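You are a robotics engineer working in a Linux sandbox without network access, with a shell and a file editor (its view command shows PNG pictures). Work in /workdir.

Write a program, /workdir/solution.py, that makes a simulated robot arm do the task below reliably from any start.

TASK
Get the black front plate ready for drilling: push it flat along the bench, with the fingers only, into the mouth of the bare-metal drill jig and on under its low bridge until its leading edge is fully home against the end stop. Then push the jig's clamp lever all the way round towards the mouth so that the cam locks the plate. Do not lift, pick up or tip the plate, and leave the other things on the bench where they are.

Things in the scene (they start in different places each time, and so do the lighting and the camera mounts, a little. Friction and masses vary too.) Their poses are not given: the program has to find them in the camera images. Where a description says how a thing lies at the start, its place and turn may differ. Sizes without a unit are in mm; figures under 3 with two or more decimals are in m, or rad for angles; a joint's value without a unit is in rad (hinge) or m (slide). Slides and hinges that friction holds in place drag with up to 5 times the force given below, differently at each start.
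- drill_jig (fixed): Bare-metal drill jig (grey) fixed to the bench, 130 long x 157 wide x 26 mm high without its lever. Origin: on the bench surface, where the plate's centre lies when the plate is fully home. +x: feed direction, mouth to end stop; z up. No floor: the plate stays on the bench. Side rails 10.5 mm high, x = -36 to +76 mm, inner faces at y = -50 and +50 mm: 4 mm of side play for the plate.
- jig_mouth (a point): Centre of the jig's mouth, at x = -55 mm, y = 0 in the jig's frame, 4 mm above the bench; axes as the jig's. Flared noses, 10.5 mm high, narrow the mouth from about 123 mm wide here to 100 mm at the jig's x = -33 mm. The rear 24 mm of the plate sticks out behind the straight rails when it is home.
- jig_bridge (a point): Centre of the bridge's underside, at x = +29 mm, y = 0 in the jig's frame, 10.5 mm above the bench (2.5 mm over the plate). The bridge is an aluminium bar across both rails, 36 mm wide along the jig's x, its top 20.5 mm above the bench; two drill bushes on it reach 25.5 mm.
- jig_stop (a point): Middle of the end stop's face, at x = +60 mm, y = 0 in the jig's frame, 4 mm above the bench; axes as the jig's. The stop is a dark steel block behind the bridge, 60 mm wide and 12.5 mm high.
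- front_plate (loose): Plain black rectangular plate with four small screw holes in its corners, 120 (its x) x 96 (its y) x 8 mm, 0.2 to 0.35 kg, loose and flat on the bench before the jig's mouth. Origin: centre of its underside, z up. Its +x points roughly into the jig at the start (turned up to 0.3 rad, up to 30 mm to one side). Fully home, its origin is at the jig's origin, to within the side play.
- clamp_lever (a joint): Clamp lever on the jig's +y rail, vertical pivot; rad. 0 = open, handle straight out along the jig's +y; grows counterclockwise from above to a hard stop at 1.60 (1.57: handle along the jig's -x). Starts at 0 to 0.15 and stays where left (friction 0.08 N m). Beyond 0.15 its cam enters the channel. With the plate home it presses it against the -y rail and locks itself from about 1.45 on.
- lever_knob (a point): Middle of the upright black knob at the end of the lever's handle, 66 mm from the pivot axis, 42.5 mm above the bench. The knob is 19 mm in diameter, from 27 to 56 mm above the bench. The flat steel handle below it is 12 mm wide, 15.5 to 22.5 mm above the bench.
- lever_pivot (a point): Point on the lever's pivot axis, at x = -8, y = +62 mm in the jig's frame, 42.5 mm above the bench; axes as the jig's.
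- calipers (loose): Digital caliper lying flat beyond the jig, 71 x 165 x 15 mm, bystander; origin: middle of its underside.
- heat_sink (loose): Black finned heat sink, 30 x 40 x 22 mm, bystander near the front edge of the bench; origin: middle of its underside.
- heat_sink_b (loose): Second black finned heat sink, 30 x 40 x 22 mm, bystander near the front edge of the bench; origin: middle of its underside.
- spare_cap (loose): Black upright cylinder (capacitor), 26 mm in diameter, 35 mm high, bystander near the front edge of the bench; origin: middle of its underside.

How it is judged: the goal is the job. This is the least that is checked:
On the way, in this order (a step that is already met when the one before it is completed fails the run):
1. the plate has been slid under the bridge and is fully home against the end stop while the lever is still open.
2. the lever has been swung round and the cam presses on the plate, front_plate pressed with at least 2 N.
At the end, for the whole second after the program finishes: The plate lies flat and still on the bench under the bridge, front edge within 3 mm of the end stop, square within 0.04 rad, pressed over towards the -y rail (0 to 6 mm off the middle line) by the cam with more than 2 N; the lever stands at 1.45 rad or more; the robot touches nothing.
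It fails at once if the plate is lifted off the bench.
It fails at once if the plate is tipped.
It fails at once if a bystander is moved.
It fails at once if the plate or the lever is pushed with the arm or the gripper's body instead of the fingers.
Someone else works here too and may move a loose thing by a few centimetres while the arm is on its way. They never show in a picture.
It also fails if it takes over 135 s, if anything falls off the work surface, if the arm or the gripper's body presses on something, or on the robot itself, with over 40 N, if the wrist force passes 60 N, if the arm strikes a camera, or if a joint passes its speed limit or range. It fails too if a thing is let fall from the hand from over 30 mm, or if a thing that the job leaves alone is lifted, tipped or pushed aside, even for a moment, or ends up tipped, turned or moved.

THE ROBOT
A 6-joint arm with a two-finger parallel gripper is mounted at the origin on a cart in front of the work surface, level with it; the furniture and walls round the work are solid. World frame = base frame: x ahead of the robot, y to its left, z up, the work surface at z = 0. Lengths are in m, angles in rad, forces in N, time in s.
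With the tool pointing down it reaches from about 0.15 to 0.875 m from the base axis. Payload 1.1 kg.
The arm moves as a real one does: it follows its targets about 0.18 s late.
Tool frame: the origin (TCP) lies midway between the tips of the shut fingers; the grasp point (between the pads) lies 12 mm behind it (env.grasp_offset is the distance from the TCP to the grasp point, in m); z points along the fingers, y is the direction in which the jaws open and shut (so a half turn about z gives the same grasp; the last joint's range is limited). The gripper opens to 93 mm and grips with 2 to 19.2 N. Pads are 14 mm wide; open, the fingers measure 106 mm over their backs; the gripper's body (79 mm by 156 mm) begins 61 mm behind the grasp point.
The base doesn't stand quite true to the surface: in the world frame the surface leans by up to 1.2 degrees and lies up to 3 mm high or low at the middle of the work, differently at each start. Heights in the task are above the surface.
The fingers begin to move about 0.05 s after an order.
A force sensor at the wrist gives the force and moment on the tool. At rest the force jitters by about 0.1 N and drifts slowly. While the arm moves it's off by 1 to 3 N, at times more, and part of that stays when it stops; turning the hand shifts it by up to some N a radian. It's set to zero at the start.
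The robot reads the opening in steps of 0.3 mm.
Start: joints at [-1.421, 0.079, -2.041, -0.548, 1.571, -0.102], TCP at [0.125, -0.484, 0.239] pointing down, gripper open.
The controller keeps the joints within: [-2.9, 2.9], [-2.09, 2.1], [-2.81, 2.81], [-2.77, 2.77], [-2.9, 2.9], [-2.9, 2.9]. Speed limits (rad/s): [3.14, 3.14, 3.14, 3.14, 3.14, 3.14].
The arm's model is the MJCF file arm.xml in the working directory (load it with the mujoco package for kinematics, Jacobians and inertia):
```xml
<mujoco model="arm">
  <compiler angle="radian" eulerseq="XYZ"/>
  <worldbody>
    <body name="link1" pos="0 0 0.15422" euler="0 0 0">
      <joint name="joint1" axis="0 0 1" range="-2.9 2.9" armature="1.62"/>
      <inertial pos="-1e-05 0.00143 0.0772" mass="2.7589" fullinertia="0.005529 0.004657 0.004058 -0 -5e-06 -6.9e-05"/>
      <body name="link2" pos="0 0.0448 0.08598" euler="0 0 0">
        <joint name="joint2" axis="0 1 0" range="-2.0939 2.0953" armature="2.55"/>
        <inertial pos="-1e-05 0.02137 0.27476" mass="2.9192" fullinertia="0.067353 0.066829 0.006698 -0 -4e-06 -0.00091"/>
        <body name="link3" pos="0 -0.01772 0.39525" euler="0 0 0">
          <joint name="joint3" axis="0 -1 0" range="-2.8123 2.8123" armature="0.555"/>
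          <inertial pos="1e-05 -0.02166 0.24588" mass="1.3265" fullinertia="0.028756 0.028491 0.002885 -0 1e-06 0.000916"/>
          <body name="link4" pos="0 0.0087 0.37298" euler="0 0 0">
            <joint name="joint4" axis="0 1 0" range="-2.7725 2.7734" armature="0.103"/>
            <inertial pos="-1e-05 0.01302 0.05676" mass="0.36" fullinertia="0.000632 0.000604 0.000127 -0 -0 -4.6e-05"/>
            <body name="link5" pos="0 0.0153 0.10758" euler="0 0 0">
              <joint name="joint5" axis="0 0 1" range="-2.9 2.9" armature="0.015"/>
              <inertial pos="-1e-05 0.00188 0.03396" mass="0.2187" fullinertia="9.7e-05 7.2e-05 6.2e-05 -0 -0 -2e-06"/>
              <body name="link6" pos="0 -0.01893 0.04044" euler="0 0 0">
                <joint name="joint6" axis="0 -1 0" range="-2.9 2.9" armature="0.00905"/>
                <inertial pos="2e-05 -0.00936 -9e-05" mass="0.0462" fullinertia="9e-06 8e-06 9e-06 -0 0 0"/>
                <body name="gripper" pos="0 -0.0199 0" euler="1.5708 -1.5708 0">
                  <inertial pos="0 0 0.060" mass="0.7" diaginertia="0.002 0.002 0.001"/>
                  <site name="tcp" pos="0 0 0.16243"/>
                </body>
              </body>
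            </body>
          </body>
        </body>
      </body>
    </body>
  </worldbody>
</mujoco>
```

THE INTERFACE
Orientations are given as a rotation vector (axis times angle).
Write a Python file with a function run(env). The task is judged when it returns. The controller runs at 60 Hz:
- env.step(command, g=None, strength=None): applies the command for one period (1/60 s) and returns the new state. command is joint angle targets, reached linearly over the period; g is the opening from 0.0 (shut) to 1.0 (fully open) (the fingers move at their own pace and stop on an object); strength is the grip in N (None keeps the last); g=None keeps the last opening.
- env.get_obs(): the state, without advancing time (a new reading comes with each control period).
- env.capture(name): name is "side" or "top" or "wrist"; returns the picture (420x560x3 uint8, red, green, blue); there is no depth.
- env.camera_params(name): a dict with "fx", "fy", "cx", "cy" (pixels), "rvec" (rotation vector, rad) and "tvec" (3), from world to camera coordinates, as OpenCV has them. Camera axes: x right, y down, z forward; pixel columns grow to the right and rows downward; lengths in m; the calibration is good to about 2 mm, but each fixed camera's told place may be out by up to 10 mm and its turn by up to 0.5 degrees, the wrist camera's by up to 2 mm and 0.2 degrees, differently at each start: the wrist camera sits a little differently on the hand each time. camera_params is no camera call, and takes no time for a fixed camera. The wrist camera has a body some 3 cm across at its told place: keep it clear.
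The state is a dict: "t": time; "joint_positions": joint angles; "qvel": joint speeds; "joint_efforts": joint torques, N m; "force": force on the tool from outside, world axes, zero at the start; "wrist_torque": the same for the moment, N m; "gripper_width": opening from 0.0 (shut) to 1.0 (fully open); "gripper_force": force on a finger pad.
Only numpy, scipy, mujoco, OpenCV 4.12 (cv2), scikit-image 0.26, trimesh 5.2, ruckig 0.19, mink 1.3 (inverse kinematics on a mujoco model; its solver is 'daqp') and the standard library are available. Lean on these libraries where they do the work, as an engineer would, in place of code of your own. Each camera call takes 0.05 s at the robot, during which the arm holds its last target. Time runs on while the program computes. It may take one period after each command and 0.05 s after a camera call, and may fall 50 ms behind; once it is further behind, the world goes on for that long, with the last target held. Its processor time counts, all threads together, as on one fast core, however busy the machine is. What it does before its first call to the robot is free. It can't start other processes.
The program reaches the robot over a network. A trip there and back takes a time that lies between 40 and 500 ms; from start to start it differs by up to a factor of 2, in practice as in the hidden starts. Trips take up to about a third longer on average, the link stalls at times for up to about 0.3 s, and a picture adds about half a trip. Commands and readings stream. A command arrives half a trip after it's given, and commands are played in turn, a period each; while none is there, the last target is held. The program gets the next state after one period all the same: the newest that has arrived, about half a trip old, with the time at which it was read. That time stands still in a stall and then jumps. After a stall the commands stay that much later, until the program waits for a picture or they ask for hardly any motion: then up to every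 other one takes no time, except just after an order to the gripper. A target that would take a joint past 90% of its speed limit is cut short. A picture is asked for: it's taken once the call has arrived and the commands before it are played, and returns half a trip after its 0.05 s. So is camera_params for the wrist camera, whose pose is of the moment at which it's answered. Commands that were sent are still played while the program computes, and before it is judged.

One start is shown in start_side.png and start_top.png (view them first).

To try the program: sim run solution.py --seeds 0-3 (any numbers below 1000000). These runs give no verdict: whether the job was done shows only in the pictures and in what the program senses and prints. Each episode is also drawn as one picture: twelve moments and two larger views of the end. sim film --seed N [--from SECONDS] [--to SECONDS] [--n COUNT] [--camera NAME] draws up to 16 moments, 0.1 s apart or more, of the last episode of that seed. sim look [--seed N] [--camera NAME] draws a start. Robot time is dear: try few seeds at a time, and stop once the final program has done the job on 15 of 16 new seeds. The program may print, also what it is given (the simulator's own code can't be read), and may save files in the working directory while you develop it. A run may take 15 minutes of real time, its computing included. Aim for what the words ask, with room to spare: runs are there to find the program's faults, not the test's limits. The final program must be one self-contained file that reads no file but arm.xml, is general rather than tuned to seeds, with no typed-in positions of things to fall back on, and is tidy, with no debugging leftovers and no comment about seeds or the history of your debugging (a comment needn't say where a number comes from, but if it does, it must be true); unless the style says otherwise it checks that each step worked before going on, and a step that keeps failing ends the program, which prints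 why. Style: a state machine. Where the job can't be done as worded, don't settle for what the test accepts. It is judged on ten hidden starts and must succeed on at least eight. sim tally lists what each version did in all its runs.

```bash
cd /workdir; ls -la; sim --help; cat arm.xml | head -5; nproc
```

View /workdir/start_side.png

View /workdir/start_top.png

```text
total 772
drwxr-xr-x  3 agent agent   4096 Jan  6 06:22 .
drwxr-xr-x 23 root  root    4096 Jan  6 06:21 ..
-rw-r--r--  1 agent agent   2072 Jan  1  1970 arm.xml
drwxr-xr-x  2 agent agent   4096 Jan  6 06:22 pics
-rw-r--r--  1 agent agent 467567 Jan  1  1970 start_side.png
-rw-r--r--  1 agent agent 300758 Jan  1  1970 start_top.png
usage: sim [-h] {run,look,film,tally} ...

positional arguments:
  {run,look,film,tally}

options:
  -h, --help            show this help message and exit
<mujoco model="arm">
  <compiler angle="radian" eulerseq="XYZ"/>
  <worldbody>
    <body name="link1" pos="0 0 0.15422" euler="0 0 0">
      <joint name="joint1" axis="0 0 1" range="-2.9 2.9" armature="1.62"/>
4
```

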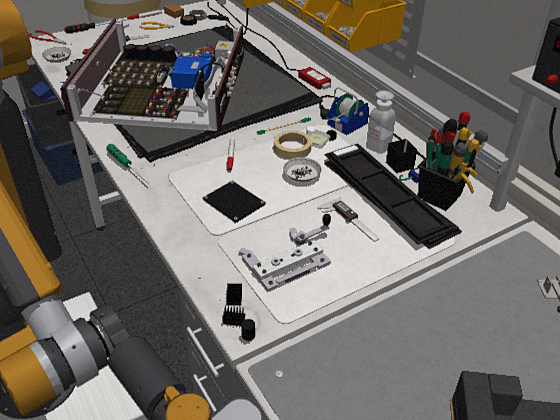

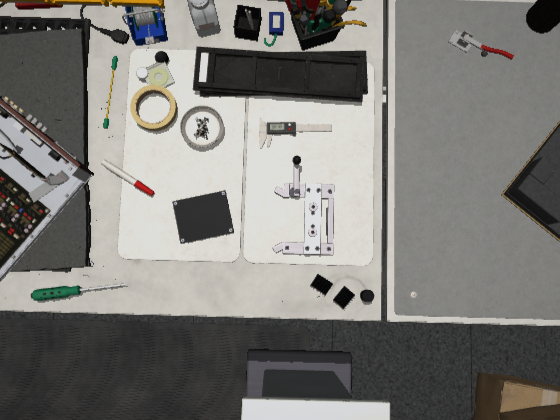

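```bash
cd /workdir; sim run --help; sim look --help; sim film --help; for s in 1 2 3; do sim look --seed $s --camera top; done; sim look --seed 1 --camera wrist; ls pics; python -c "import cv2;print(cv2.imread('start_top.png').shape)"
```

```text
usage: sim run [-h] [--seeds SEEDS] [--film] program

positional arguments:
  program

options:
  -h, --help     show this help message and exit
  --seeds SEEDS
  --film
usage: sim look [-h] [--seed SEED] [--camera CAMERA]

options:
  -h, --help       show this help message and exit
  --seed SEED
  --camera CAMERA
usage: sim film [-h] [--seed SEED] [--from START] [--to STOP] [--n N]
                [--camera CAMERA]

options:
  -h, --help       show this help message and exit
  --seed SEED
  --from START
  --to STOP
  --n N
  --camera CAMERA
picture: /workdir/pics/look_1.png
picture: /workdir/pics/look_2.png
picture: /workdir/pics/look_3.png
picture: /workdir/pics/look_4.png
look_1.png
look_2.png
look_3.png
look_4.png
(420, 560, 3)
```

```bash
cd /workdir; for s in 4 5 6 7 8; do sim look --seed $s --camera top; done; python -c "
import cv2,numpy as np
ims=[cv2.imread(f'pics/look_{i}.png') for i in range(1,10)]
print([i.shape for i in ims])
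ims=[cv2.resize(i,(560,420)) for i in ims]
cv2.imwrite('m.png',np.vstack([np.hstack(ims[i:i+3]) for i in (0,3,6)]))"
```

View /workdir/m.png

```text
picture: /workdir/pics/look_5.png
picture: /workdir/pics/look_6.png
picture: /workdir/pics/look_7.png
picture: /workdir/pics/look_8.png
picture: /workdir/pics/look_9.png
[(420, 560, 3), (420, 560, 3), (420, 560, 3), (420, 560, 3), (420, 560, 3), (420, 560, 3), (420, 560, 3), (420, 560, 3), (420, 560, 3)]
```

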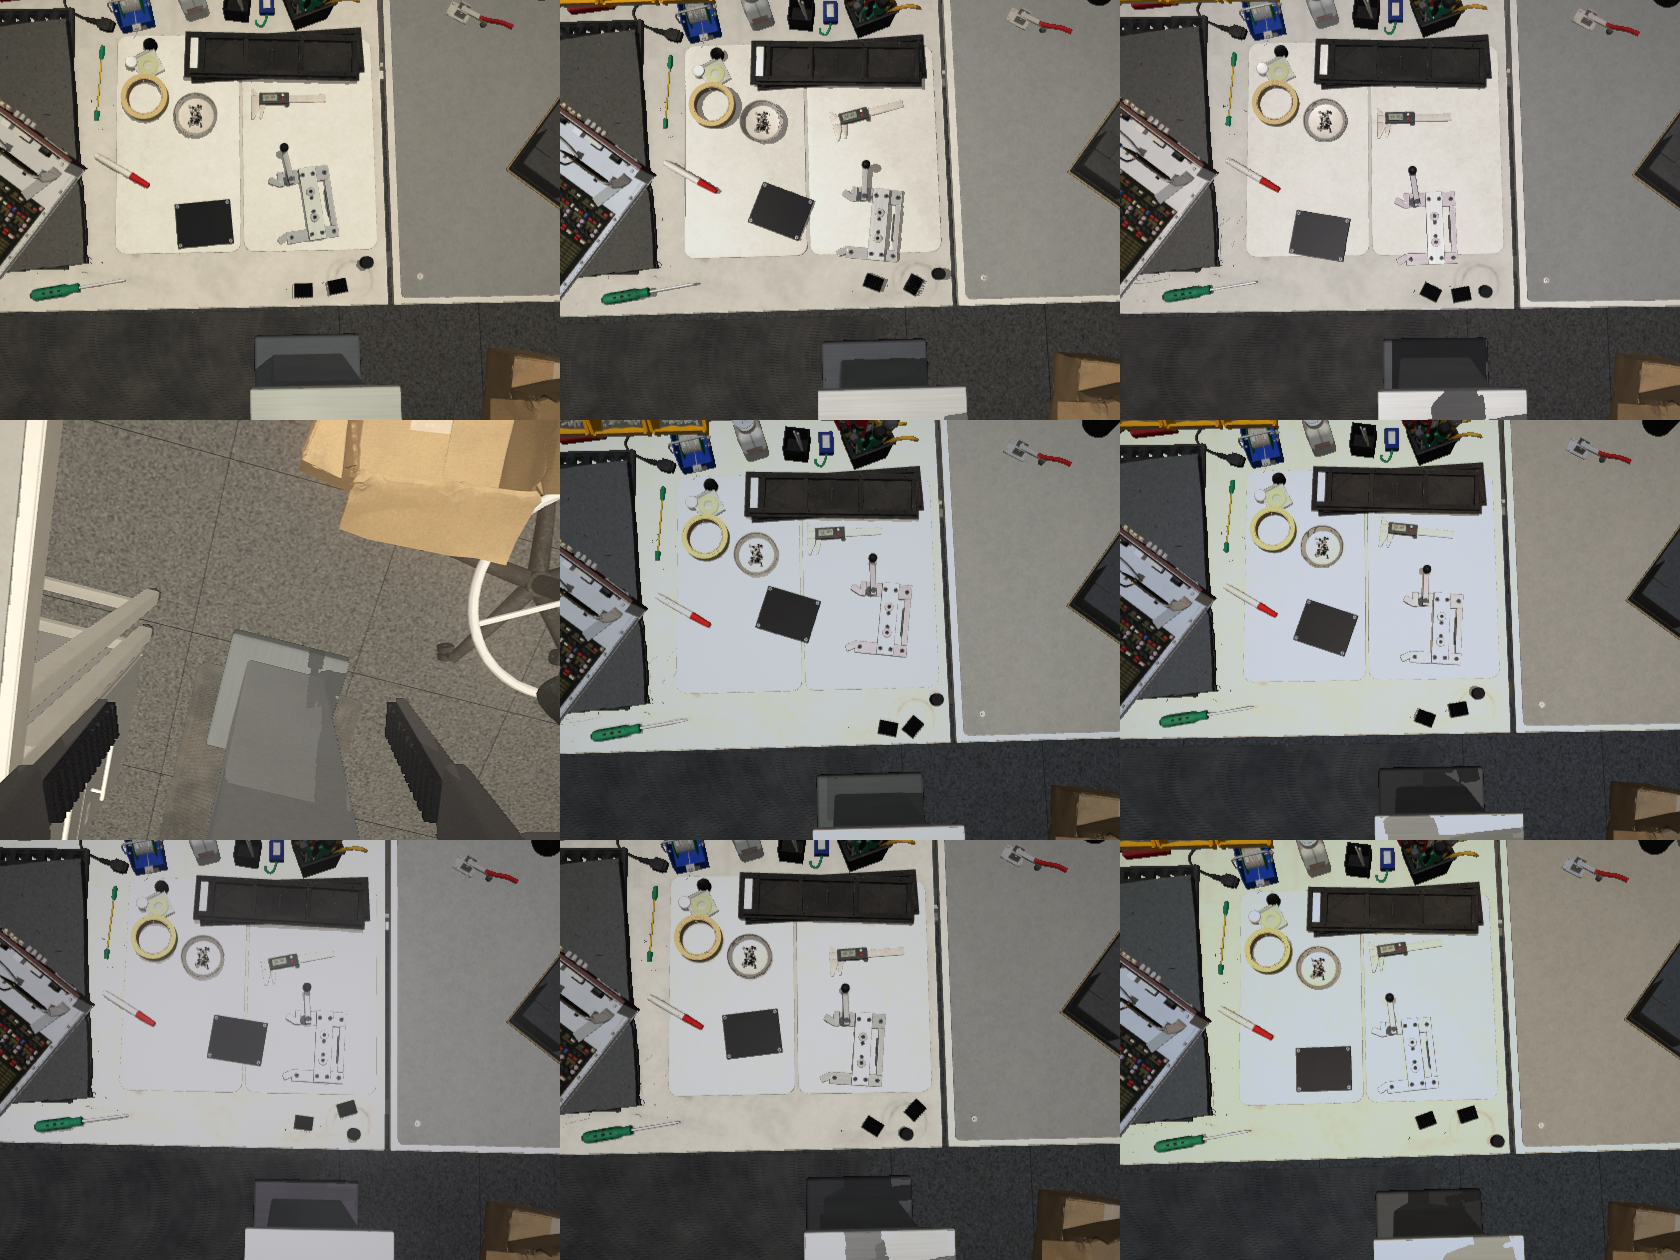

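```bash
cd /workdir; cat > p0.py <<'E'
import numpy as np, mujoco, cv2
from scipy.spatial.transform import Rotation as R
def run(env):
    np.set_printoptions(precision=4,suppress=True)
    o=env.get_obs(); print(o, env.grasp_offset)
    m=mujoco.MjModel.from_xml_path('arm.xml'); d=mujoco.MjData(m); d.qpos[:]=o['joint_positions']; mujoco.mj_forward(m,d)
    P=d.site_xpos[0]; Rt=d.site_xmat[0].reshape(3,3); print(P,Rt)
    for n in ('top','side','wrist'):
        c=env.camera_params(n); Rc=R.from_rotvec(c['rvec']).as_matrix(); C=-Rc.T@c['tvec']
        print(n,c,C,Rc.T, env.get_obs()['t'])
    print(Rt.T@(C-P), Rt.T@Rc.T)
E
sim run p0.py --seeds 1
```

```text
seed 1: ran (1.75 s)
  peaks (forces smoothed over 0.04 s; joint_speed as a share of its limit): {'wrist_N': 0.03, 'joint_speed': 0.0}
  printed:
    {'t': 0.0, 'joint_positions': array([-1.4213,  0.0789, -2.0417, -0.5476,  1.5708, -0.1023]), 'qvel': array([ 0.0001, -0.0037,  0.0007,  0.    ,  0.0002,  0.0006]), 'joint_efforts': array([  0.1742, -12.4076,   8.5148,  -1.668 ,   0.0177,   0.0096]), 'force': array([0., 0., 0.]), 'wrist_torque': array([0.0061, 0.004 , 0.0023]), 'gripper_force': 0.0, 'gripper_width': 0.9988079896907216} 0.0115
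    [ 0.1245 -0.4836  0.2377] [[ 0.2491 -0.9685 -0.0003]
     [-0.9685 -0.2491  0.0022]
     [-0.0022 -0.0002 -1.    ]]
    top {'fx': 627.3894541292848, 'fy': 627.3894541292848, 'cx': 281.5630041645921, 'cy': 198.31080504284202, 'rvec': array([ 2.1588, -2.2   ,  0.0984]), 'tvec': array([0.1071, 0.542 , 1.3166])} [0.429  0.1037 1.3579] [[-0.019  -0.9961  0.0858]
     [-0.9998  0.0187 -0.0051]
     [ 0.0035 -0.0859 -0.9963]] 0.0
    side {'fx': 607.1948701269291, 'fy': 607.1948701269291, 'cx': 278.65815064894764, 'cy': 211.21182697187345, 'rvec': array([ 2.2491, -0.663 ,  0.2546]), 'tvec': array([-0.4347,  0.2821,  1.0945])} [ 0.0655 -0.7499  0.9486] [[ 0.845  -0.3819  0.3742]
     [-0.5342 -0.5737  0.6208]
     [-0.0224 -0.7246 -0.6888]] 0.0
    wrist {'fx': 449.65887045647855, 'fy': 449.65887045647855, 'cx': 275.2032389440413, 'cy': 206.47317773076793, 'rvec': array([-0.3862,  3.0515,  0.4385]), 'tvec': array([-0.006 ,  0.4437,  0.5266])} [ 0.1366 -0.5575  0.3804] [[-0.9685 -0.2392 -0.0691]
     [-0.249   0.9293  0.2728]
     [-0.0011  0.2814 -0.9596]] 0.2417
    [ 0.0743  0.0066 -0.1429] [[-0.0002 -0.9602 -0.2794]
     [ 1.      0.0001 -0.0009]
     [ 0.0009 -0.2794  0.9602]]
1 run
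```

```bash
cd /workdir; mkdir -p dat; cat > p1.py <<'E'
import numpy as np, mujoco, cv2, pickle
from scipy.spatial.transform import Rotation as R
m=mujoco.MjModel.from_xml_path('arm.xml'); d=mujoco.MjData(m)
def fk(q):
    d.qpos[:]=q; mujoco.mj_kinematics(m,d); return d.site_xpos[0].copy(), d.site_xmat[0].reshape(3,3).copy()
def rot(yaw):
    c,s=np.cos(yaw),np.sin(yaw); return np.array([[c,s,0],[s,-c,0],[0,0,-1.]])
def ik(p,Rt,q):
    q=q.copy(); J=np.zeros((6,6))
    for i in range(30):
        P,Q=fk(q); e=np.r_[p-P,R.from_matrix(Rt@Q.T).as_rotvec()]
        if np.abs(e).max()<1e-6: break
        mujoco.mj_comPos(m,d); mujoco.mj_jacSite(m,d,J[:3],J[3:],0)
        dq=np.linalg.solve(J.T@J+1e-6*np.eye(6),J.T@e); q+=dq*min(1,0.3/np.abs(dq).max())
    return q
def run(env):
    np.set_printoptions(precision=4,suppress=True,linewidth=150)
    o=env.get_obs(); S={'q':np.array(o['joint_positions'])}; log=[]; shots=[]
    def step(q,g=None):
        S['q']=q; o=env.step(q,g); log.append((o['t'],*fk(q)[0],*fk(o['joint_positions'])[0],*o['force'],o['gripper_width'])); return o
    def mj(p,yaw,T,g=None,seed=None):
        q0=S['q']; q1=ik(np.array(p),rot(yaw),q0 if seed is None else seed); n=int(T*60)
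        for i in range(1,n+1):
            s=i/n; s=s**3*(10-15*s+6*s*s); step(q0+(q1-q0)*s,g)
        for i in range(50): o=step(q1)
        print(o['t'],q1,(fk(o['joint_positions'])[0]-p)*1000,o['force'])
    def shot(n='wrist'):
        im=env.capture(n); c=env.camera_params(n); shots.append((n,im,c,env.get_obs()))
    shot('top'); shot('side')
    sd=S['q'].copy(); sd[0]=0; sd[5]+=1.42*np.sign(1)
    print(fk(sd))
    y=-np.pi/2
    mj([0.53,0.12,0.25],y,3.5,seed=sd); shot()
    mj([0.54,0.07,0.13],y,1.5); shot()
    mj([0.54,0.07,0.13],y+np.pi/2,2); shot()
    mj([0.50,0.29,0.13],y,2); shot()
    mj([0.50,0.37,0.05],y,1.5,g=0.6); shot()
    mj([0.50,0.37,0.014],y,1.5); shot()
    f0=env.get_obs()['force']; z=0.014
    while z>-0.012:
        z-=0.004/60; o=step(ik(np.array([0.5,0.37,z]),rot(y),S['q']))
        if o['force'][2]-f0[2]>4: break
    for i in range(60): step(S['q'])
    shot()
    mj([0.50,0.37,0.05],y,1.5,g=0.0); shot()
    pickle.dump((np.array(log),shots),open('dat/p1.pkl','wb'))
E
sim run p1.py --seeds 1; python -c "
import pickle,cv2,numpy as np
L,s=pickle.load(open('dat/p1.pkl','rb'))
ims=[x[1][...,::-1] for x in s[2:]]+[s[0][1][...,::-1]]
cv2.imwrite('m.png',np.vstack([np.hstack(ims[i:i+3]) for i in (0,3,6)]))
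cv2.imwrite('m2.png',cv2.resize(ims[1],None,fx=2.5,fy=2.5,interpolation=cv2.INTER_CUBIC))
np.set_printoptions(precision=2,suppress=True,linewidth=150)
L[:,1:7]*=1000
print(L[-420:-130:6])
"; python -c "import matplotlib"
```

View /workdir/m.png

View /workdir/m2.png

```text
seed 1: ran (36.83 s)
  peaks (forces smoothed over 0.04 s; joint_speed as a share of its limit): {'wrist_N': 38.67, 'joint_speed': 0.57}
  printed:
    (array([0.4967, 0.0511, 0.2377]), array([[ 0.2504, -0.9681, -0.0022],
           [-0.9681, -0.2504, -0.    ],
           [-0.0005,  0.0021, -1.    ]]))
    5.5167 [ 0.1285  0.1668 -1.9037 -0.4997  1.5708  1.6993] [ 0.0576 -0.3112 -0.0021] [ 0.0161 -0.1708  0.268 ]
    9.05 [ 0.035   0.3736 -2.034  -0.8368  1.5708  1.6058] [0.1    0.1167 0.2945] [-0.0637  0.106   0.0468]
    13.0 [ 0.035   0.3736 -2.034  -0.8368  1.5708  0.035 ] [0.0036 0.0025 0.0042] [0.3908 0.7083 0.1292]
    17.1083 [ 0.4371  0.4371 -1.9316 -0.7979  1.5708  2.0079] [ 0.0293 -0.3268 -0.1148] [-0.1312 -0.1264  0.1047]
    20.625 [ 0.5549  0.6749 -1.8194 -0.9235  1.5708  2.1256] [ 0.1802 -0.1581  0.3769] [ 0.0944 -0.3713 -0.0564]
    24.0667 [ 0.5549  0.752  -1.8176 -0.9988  1.5708  2.1256] [0.0482 0.0311 0.143 ] [0.2243 0.028  0.0119]
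    33.975 [ 0.5549  0.6749 -1.8194 -0.9235  1.5708  2.1256] [-0.049  -0.0334 -0.2279] [ 0.065  -0.1581 -0.1774]
seed 1 drawn, picture: /workdir/pics/film_2_1.png
1 run
[[ 25.8  500.   370.    12.   500.02 370.01  14.01   0.11   0.06   0.09   0.6 ]
 [ 25.86 500.   370.    11.6  500.02 370.01  14.01   0.01   0.04  -0.05   0.6 ]
 [ 25.96 500.   370.    11.2  500.02 370.01  14.01   0.03   0.07  -0.05   0.6 ]
 [ 26.07 500.   370.    10.8  500.01 370.01  13.73   0.2   -0.11   0.09   0.6 ]
 [ 26.17 500.   370.    10.4  499.96 369.97  13.3   -0.15   0.06  -0.01   0.6 ]
 [ 26.29 500.   370.    10.   499.92 369.95  12.77   0.1    0.    -0.04   0.6 ]
 [ 26.39 500.   370.     9.6  499.89 369.93  12.36  -0.02  -0.05  -0.08   0.6 ]
 [ 26.48 500.   370.     9.2  499.91 369.94  12.04   0.04   0.18  -0.06   0.6 ]
 [ 26.57 500.   370.     8.8  500.02 370.01  11.74  -0.01  -0.16  -0.06   0.6 ]
 [ 26.68 500.   370.     8.4  500.01 370.01  11.34  -0.01  -0.2    0.23   0.6 ]
 [ 26.77 500.   370.     8.   500.01 370.    10.94  -0.08  -0.19   0.22   0.6 ]
 [ 26.8  500.   370.     7.6  500.01 370.    10.84  -0.2   -0.32   0.33   0.6 ]
 [ 26.99 500.   370.     7.2  500.   370.    10.07   0.1    0.18   0.07   0.6 ]
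 [ 27.05 500.   370.     6.8  500.   370.     9.84  -0.09   0.12   0.32   0.6 ]
 [ 27.15 500.   370.     6.4  500.   370.     9.44   0.02  -0.33   0.06   0.6 ]
 [ 27.31 500.   370.     6.   500.   370.     8.8    0.02  -0.24  -0.1    0.6 ]
 [ 27.38 500.   370.     5.6  500.   370.     8.54  -0.08  -0.01  -0.02   0.6 ]
 [ 27.44 500.   370.     5.2  500.   370.     8.27  -0.13   0.21   0.06   0.6 ]
 [ 27.54 500.   370.     4.8  500.   370.     7.87   0.26   0.01   0.03   0.6 ]
 [ 27.69 500.   370.     4.4  500.   370.     7.27   0.     0.02   0.24   0.6 ]
 [ 27.82 500.   370.     4.   500.   370.     6.77  -0.08   0.04   0.37   0.6 ]
 [ 27.92 500.   370.     3.6  500.   370.     6.37  -0.14   0.11   0.05   0.6 ]
 [ 27.98 500.   370.     3.2  500.   370.     6.1    0.09   0.08   0.1    0.6 ]
 [ 28.08 500.   370.     2.8  500.   370.     5.7    0.21   0.15   0.21   0.6 ]
 [ 28.21 500.   370.     2.4  500.   370.     5.2    0.32   0.23   0.14   0.6 ]
 [ 28.31 500.   370.     2.   500.   370.     4.8    0.14   0.1    0.1    0.6 ]
 [ 28.38 500.   370.     1.6  500.   370.     4.5    0.26  -0.42   0.04   0.6 ]
 [ 28.48 500.   370.     1.2  500.   370.     4.1    0.17  -0.19   0.25   0.6 ]
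 [ 28.6  500.   370.     0.8  500.   370.     3.64   0.2   -0.29   0.21   0.6 ]
 [ 28.7  500.   370.     0.4  500.   370.     3.24   0.1   -0.2   -0.19   0.6 ]
 [ 28.82 500.   370.     0.   500.   370.     2.77   0.13  -0.03   0.02   0.6 ]
 [ 28.91 500.   370.    -0.4  500.   370.     2.4    0.08  -0.09   0.01   0.6 ]
 [ 29.   500.   370.    -0.8  500.   370.     2.04   0.28   0.19   0.18   0.6 ]
 [ 29.1  500.   370.    -1.2  500.   370.     1.64   0.18   0.26  -0.18   0.6 ]
 [ 29.14 500.   370.    -1.6  500.   370.     1.47   0.22   0.2   -0.04   0.6 ]
 [ 29.24 500.   370.    -2.   500.07 370.05   1.25  -0.99  -0.46   2.38   0.6 ]
 [ 29.29 500.   370.    -2.4  500.1  370.07   1.21  -1.83  -1.29   3.64   0.6 ]
 [ 29.36 500.   370.    -2.6  500.15 370.1    1.15  -2.65  -2.05   5.47   0.6 ]
 [ 29.46 500.   370.    -2.6  500.21 370.15   1.06  -4.09  -3.1    8.53   0.6 ]
 [ 29.62 500.   370.    -2.6  500.29 370.2    0.96  -6.44  -4.81  12.39   0.6 ]
 [ 29.68 500.   370.    -2.6  500.31 370.22   0.92  -7.13  -5.39  13.57   0.6 ]
 [ 29.76 500.   370.    -2.6  500.35 370.25   0.88  -8.45  -6.32  15.58   0.6 ]
 [ 29.86 500.   370.    -2.6  500.4  370.29   0.82  -9.72  -7.36  18.38   0.6 ]
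 [ 30.08 500.   370.    -2.6  500.49 370.36   0.7  -13.24  -9.85  23.71   0.6 ]
 [ 30.18 500.   370.    -2.6  500.51 370.38   0.68 -13.83 -10.2   24.12   0.6 ]
 [ 30.28 500.   370.    -2.6  500.52 370.38   0.68 -13.84 -10.49  24.57   0.6 ]
 [ 30.38 500.   370.    -2.6  500.53 370.38   0.68 -13.93 -10.46  24.75   0.6 ]
 [ 31.68 500.   370.    -2.58 500.53 370.38   0.68 -13.95 -10.32  24.66   0.6 ]
 [ 31.77 500.02 370.01  -2.15 500.53 370.39   0.68 -13.88 -10.31  24.7    0.6 ]]
Traceback (most recent call last):
  File "<string>", line 1, in <module>
    import matplotlib
ModuleNotFoundError: No module named 'matplotlib'
```

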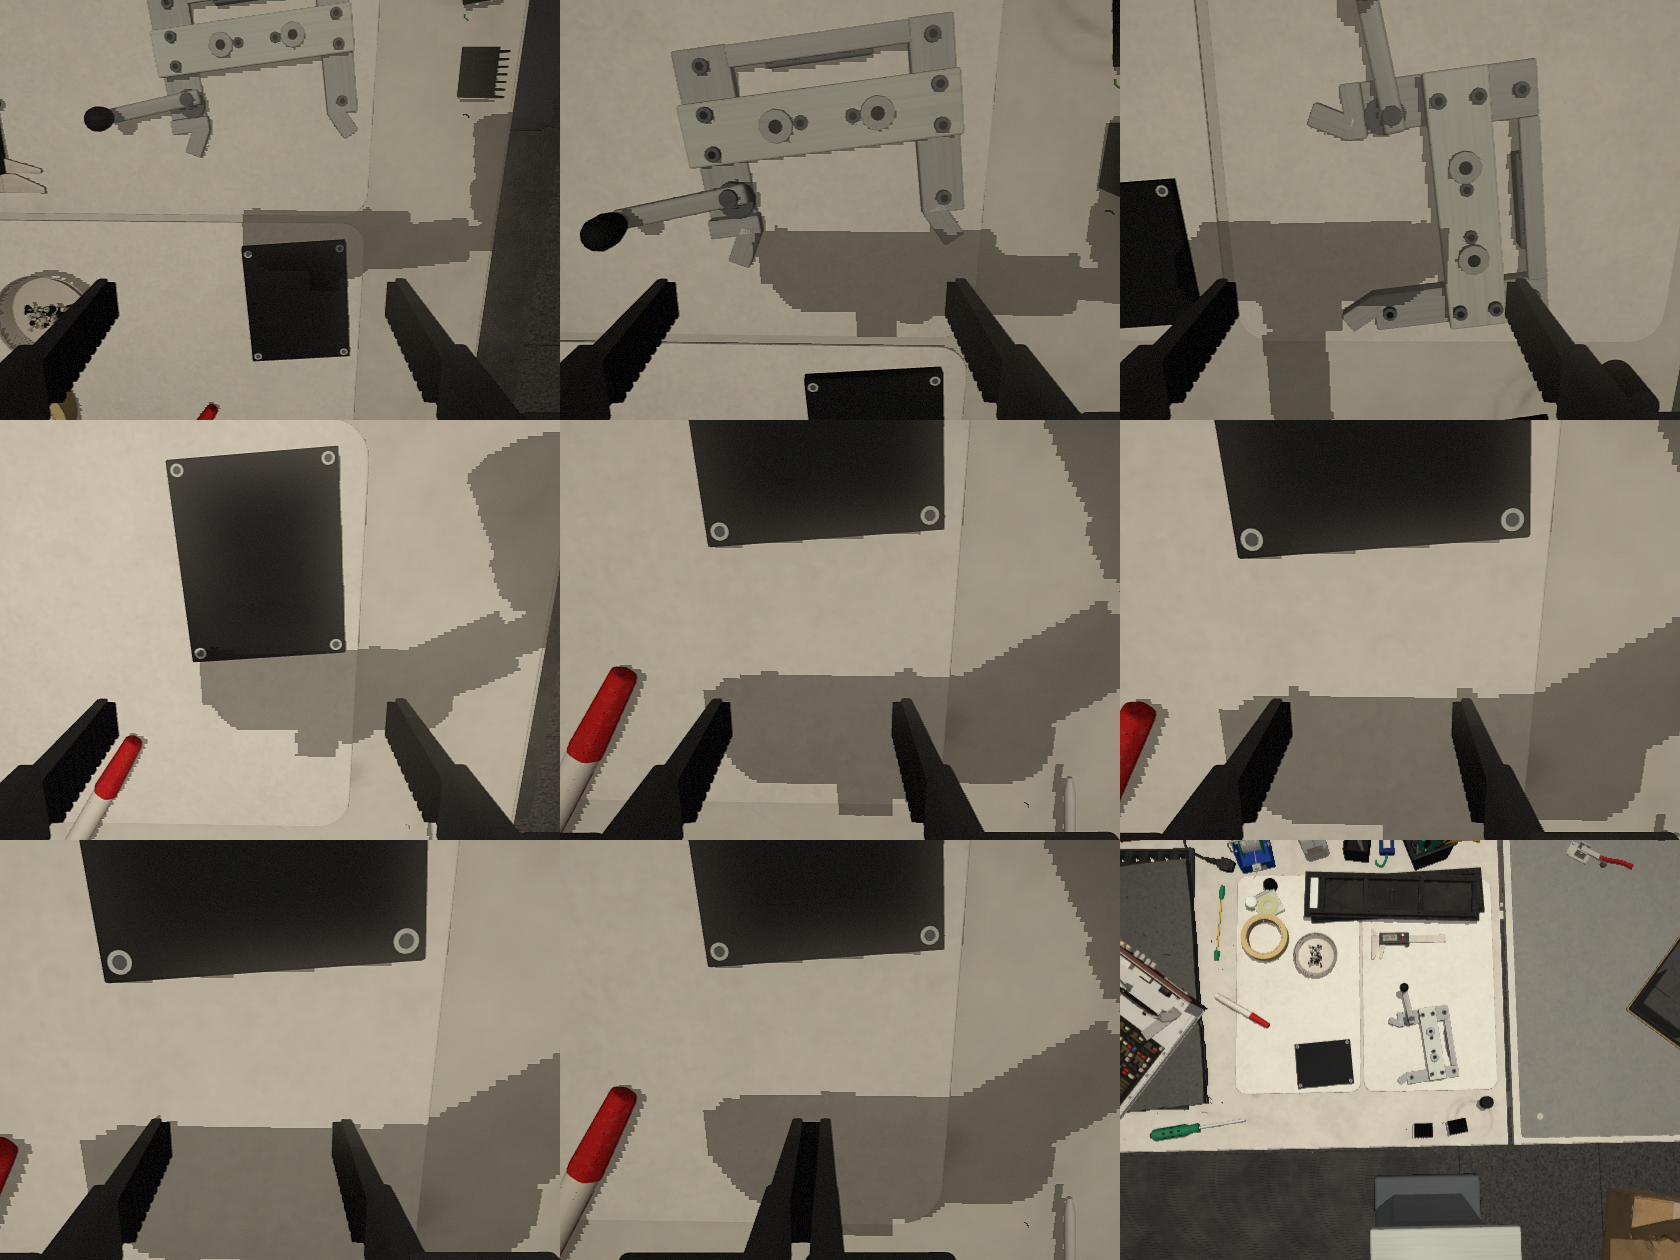

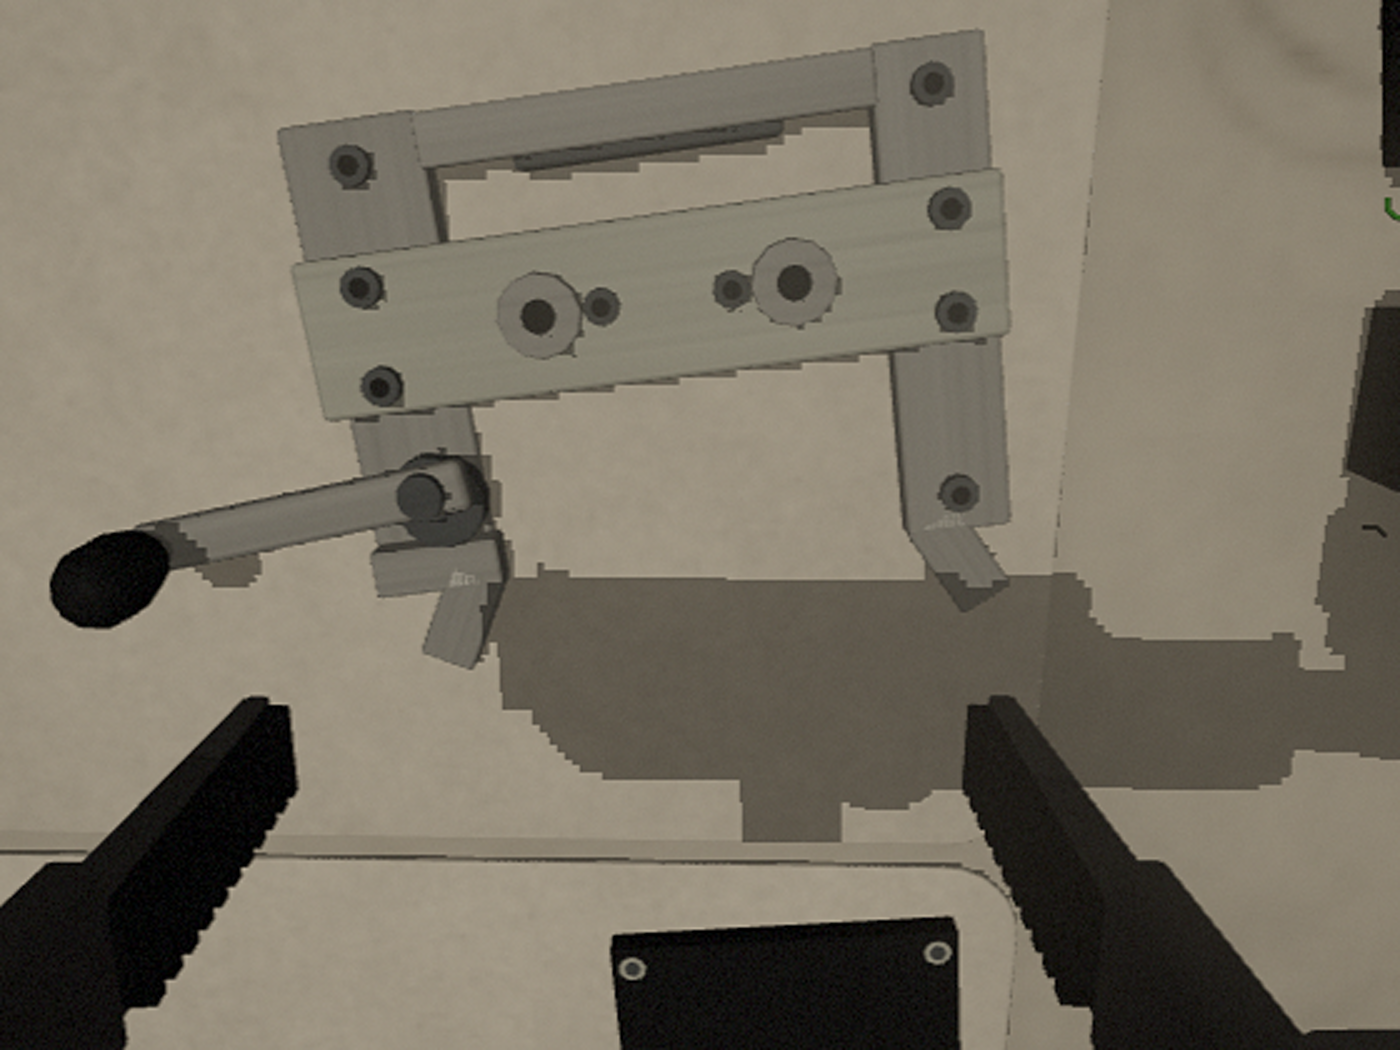

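```bash
cd /workdir; cat > cal.py <<'E'
import pickle,cv2,numpy as np
from scipy.spatial.transform import Rotation as R
from scipy.optimize import least_squares
from p1 import fk
np.set_printoptions(precision=2,suppress=True,linewidth=150)
L,s=pickle.load(open('dat/p1.pkl','rb'))
L[:,1:7]*=1000; print(L[-135:-60:5])
W=s[2:]
for n,im,c,o in W:
    P,Rt=fk(o['joint_positions']);Rc=R.from_rotvec(c['rvec']).as_matrix(); C=-Rc.T@c['tvec']
    print(Rt.T@(C-P)*1000, R.from_matrix(Rt.T@Rc.T).as_rotvec()*1000)
def cen(im,p,r,sign=1):
    g=cv2.cvtColor(im,cv2.COLOR_RGB2GRAY).astype(np.float32)
    g=cv2.resize(g,None,fx=4,fy=4,interpolation=cv2.INTER_CUBIC)
    d=sign*(cv2.GaussianBlur(g,(0,0),4*r*.9)-cv2.GaussianBlur(g,(0,0),4*r*.6))
    x,y=int(p[0]*4),int(p[1]*4); w=d[max(y-16,0):y+17,x-16:x+17]; j,i=np.unravel_index(w.argmax(),w.shape)
    return np.array([x-16+i+.5,max(y-16,0)+j+.5])/4-.5
names='railL railR bLf bLn bRf bRn bushL bushR sL sR railN'.split()
v1=np.array([(348,165),(932,83),(360,288),(381,387),(950,208),(957,312),(538,316),(794,283),(601,306),(731,289),(959,493)])/2.5
v0=[None,None,(169,36),(175,66),(338,20),(338,43),(220,45),(292,34),(238,42),(275,37),(342,100)]
v2=[(402,89),None,(359,96),(318,101),(376,309),(340,313),(345,168),(354,261),(346,190),(350,237),(270,313)]
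obs=[]
for k,(v,r) in enumerate(((v0,3),(v1,4.5),(v2,4.5))):
    for i,p in enumerate(v):
        if p is not None: obs.append((k,i,cen(W[k][1],p,r)))
def proj(c,X,e):
    Xc=R.from_rotvec(c['rvec']).apply(X)+c['tvec']; Xc=R.from_rotvec(e[3:6]).apply(Xc)+e[:3]
    return np.array([c['fx']*Xc[0]/Xc[2]+c['cx'],c['fy']*Xc[1]/Xc[2]+c['cy']])
def res(x):
    X=x[6:].reshape(-1,3)
    return np.concatenate([proj(W[k][2],X[i],x[:6])-p for k,i,p in obs]+[x[:3]/.002*.2,x[3:6]/.003*.2,[(X[0,2]-X[1,2])*100]])
r=least_squares(res,np.r_[np.zeros(6),np.tile([.53,.03,.02],11)])
print(r.fun, r.x[:6]*1000); X=r.x[6:].reshape(-1,3)*1000
ey=X[2]+X[3]-X[4]-X[5]; ey/=np.linalg.norm(ey); ex=np.cross(ey,[0,0,1]); ex/=np.linalg.norm(ex); ez=np.cross(ex,ey)
Rj=np.c_[ex,ey,ez]; O=(X[6]+X[7])/2-Rj@[29,0,25.5]; print(O,Rj)
for n,x in zip(names,(X-O)@Rj): print(n,x)
# rectified views
outs=[]
for z in (10.5,20.5):
    gx,gy=np.meshgrid(np.arange(-80,90,.2),np.arange(145,-90,-.2)); P=(np.stack([gx,gy,gx*0+z],-1)@Rj.T+O)/1000
    uv=proj(W[1][2],P.reshape(-1,3),r.x[:6]) if 0 else None
    c=W[1][2];e=r.x[:6]; Xc=R.from_rotvec(c['rvec']).apply(P.reshape(-1,3))+c['tvec']; Xc=R.from_rotvec(e[3:6]).apply(Xc)+e[:3]
    u=(c['fx']*Xc[:,0]/Xc[:,2]+c['cx']).reshape(gx.shape).astype('f');v=(c['fy']*Xc[:,1]/Xc[:,2]+c['cy']).reshape(gx.shape).astype('f')
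    o=cv2.remap(W[1][1][...,::-1].copy(),u,v,cv2.INTER_CUBIC)
    f=lambda x,y:(int((x+80)*5),int((145-y)*5))
    for y in(50,-50,62): cv2.line(o,f(-60,y),f(80,y),(0,0,255))
    for x in(-55,-36,-8,11,47,60,76): cv2.line(o,f(x,-70),f(x,70),(0,0,255))
    outs.append(o)
cv2.imwrite('m.png',np.hstack(outs))
# plate rings
rings=[(0,0,(248,254)),(0,1,(340,248)),(0,2,(258,356)),(0,3,(344,352)),(1,0,(252,387)),(1,1,(375,381)),(2,0,(42,191)),(3,0,(177,50)),(3,1,(328,38)),(3,2,(200,233)),(3,3,(336,225)),(4,2,(159,111)),(4,3,(370,95)),(5,2,(131,119)),(5,3,(392,99))]
ob=[]
for k,i,p in rings:
    g=cv2.cvtColor(W[k][1],cv2.COLOR_RGB2GRAY); n,lab,st,ce=cv2.connectedComponentsWithStats((g>(55 if k else 45)).astype('u1'))
    j=np.argmin(np.linalg.norm(ce-p,axis=1)); m=(lab==j).astype('u1'); cs,_=cv2.findContours(m,cv2.RETR_EXTERNAL,cv2.CHAIN_APPROX_NONE); M=cv2.moments(cs[0]); ob.append((k,i,np.array([M['m10'],M['m01']])/M['m00']))
r2=least_squares(lambda x:np.concatenate([proj(W[k][2],x.reshape(-1,3)[i],r.x[:6])-p for k,i,p in ob]),np.tile([.5,.27,0],4))
Y=r2.x.reshape(-1,3)*1000;print(r2.fun,Y,np.linalg.norm(Y[:,None]-Y,axis=2),(Y-O)@Rj,sep='\n')
E
python cal.py
```

View /workdir/m.png

```text
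[[ 31.73 500.01 370.    -2.46 500.53 370.39   0.68 -14.05 -10.54  24.75   0.6 ]
 [ 31.81 500.04 370.02  -1.81 500.53 370.38   0.68 -13.92 -10.37  24.56   0.6 ]
 [ 31.89 500.1  370.06  -0.37 500.53 370.38   0.68 -13.97 -10.4   24.73   0.6 ]
 [ 31.97 500.2  370.12   1.97 500.52 370.38   0.67 -13.96 -10.37  24.78   0.6 ]
 [ 31.99 500.32 370.2    5.23 500.53 370.38   0.67 -14.07 -10.44  24.71   0.6 ]
 [ 32.08 500.44 370.27   9.33 500.53 370.38   0.67 -14.07 -10.33  24.74   0.6 ]
 [ 32.16 500.54 370.33  14.11 500.18 370.5    0.56 -19.28 -13.63  29.48   0.59]
 [ 32.32 500.61 370.38  19.36 500.03 370.55   0.51 -19.63 -14.26  30.57   0.59]
 [ 32.42 500.62 370.39  24.82 499.59 370.52   0.48 -19.24 -12.36  27.55   0.58]
 [ 32.51 500.58 370.36  30.22 498.45 370.49   0.47 -19.09 -10.93  23.09   0.55]
 [ 32.58 500.5  370.31  35.31 499.3  370.62   1.19   1.16   0.06   0.13   0.25]
 [ 32.66 500.39 370.24  39.83 499.24 370.58   2.44   0.1   -0.26  -0.28   0.04]
 [ 32.73 500.27 370.17  43.6  499.52 370.76   4.84  -0.23  -0.31   0.33   0.01]
 [ 32.78 500.16 370.1   46.49 499.69 370.86   6.15  -0.28   0.23   0.23   0.01]
 [ 32.87 500.07 370.04  48.46 499.83 370.87   8.53   0.11   0.16   0.19   0.01]]
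[  74.3     6.6  -142.71] [-221.72 -223.14 1559.37]
[  74.3     6.61 -142.71] [-221.72 -223.14 1559.37]
[  74.3     6.6  -142.71] [-221.72 -223.14 1559.37]
[  74.3     6.61 -142.71] [-221.72 -223.14 1559.37]
[  74.3     6.6  -142.71] [-221.72 -223.14 1559.37]
[  74.3     6.61 -142.71] [-221.72 -223.14 1559.37]
[  74.3     6.61 -142.71] [-221.72 -223.14 1559.37]
[  74.3     6.61 -142.71] [-221.72 -223.14 1559.37]
[ 0.27 -0.07  0.43 -0.51  1.8  -3.55 -0.69  1.17  0.25  1.7  -0.36 -0.98 -0.64  1.21 -0.21  0.82 -0.86  0.09 -0.03 -0.03  0.   -0.   -0.28 -0.13
 -0.4  -0.07 -1.16  1.72  0.17 -0.88  1.32  1.37 -0.   -0.1   0.04 -0.82 -0.13 -0.59  0.47 -0.45 -0.03  0.02 -0.19  0.08 -0.45  0.08 -0.99 -0.19
 -0.01  0.4   2.78 -1.44 -0.91  0.25  0.07  0.44  0.02  0.32 -0.41  0.18 -0.15 -0.32 -0.09 -0.47 -0.09 -0.13 -0.  ] [-1.45 -3.22 -0.92 -6.99 -1.3  -1.89]
[533.87  49.08   5.62] [[ 0.12  0.99 -0.02]
 [-0.99  0.12 -0.  ]
 [ 0.    0.02  1.  ]]
railL [65.57 64.53 13.46]
railR [ 66.53 -62.67  15.41]
bLf [40.05 64.78 24.45]
bLn [18.74 64.41 24.8 ]
bRf [ 39.66 -62.46  24.38]
bRn [ 19.13 -62.86  24.87]
bushL [29.69 27.28 23.77]
bushR [ 28.31 -27.28  27.23]
sL [29.38 13.19 21.39]
sR [ 29.63 -13.97  22.5 ]
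railN [-24.76 -63.02  15.2 ]
/workdir/cal.py:55: RuntimeWarning: invalid value encountered in divide
  j=np.argmin(np.linalg.norm(ce-p,axis=1)); m=(lab==j).astype('u1'); cs,_=cv2.findContours(m,cv2.RETR_EXTERNAL,cv2.CHAIN_APPROX_NONE); M=cv2.moments(cs[0]); ob.append((k,i,np.array([M['m10'],M['m01']])/M['m00']))
Traceback (most recent call last):
  File "/workdir/cal.py", line 56, in <module>
    r2=least_squares(lambda x:np.concatenate([proj(W[k][2],x.reshape(-1,3)[i],r.x[:6])-p for k,i,p in ob]),np.tile([.5,.27,0],4))
ValueError: Residuals are not finite in the initial point.
```

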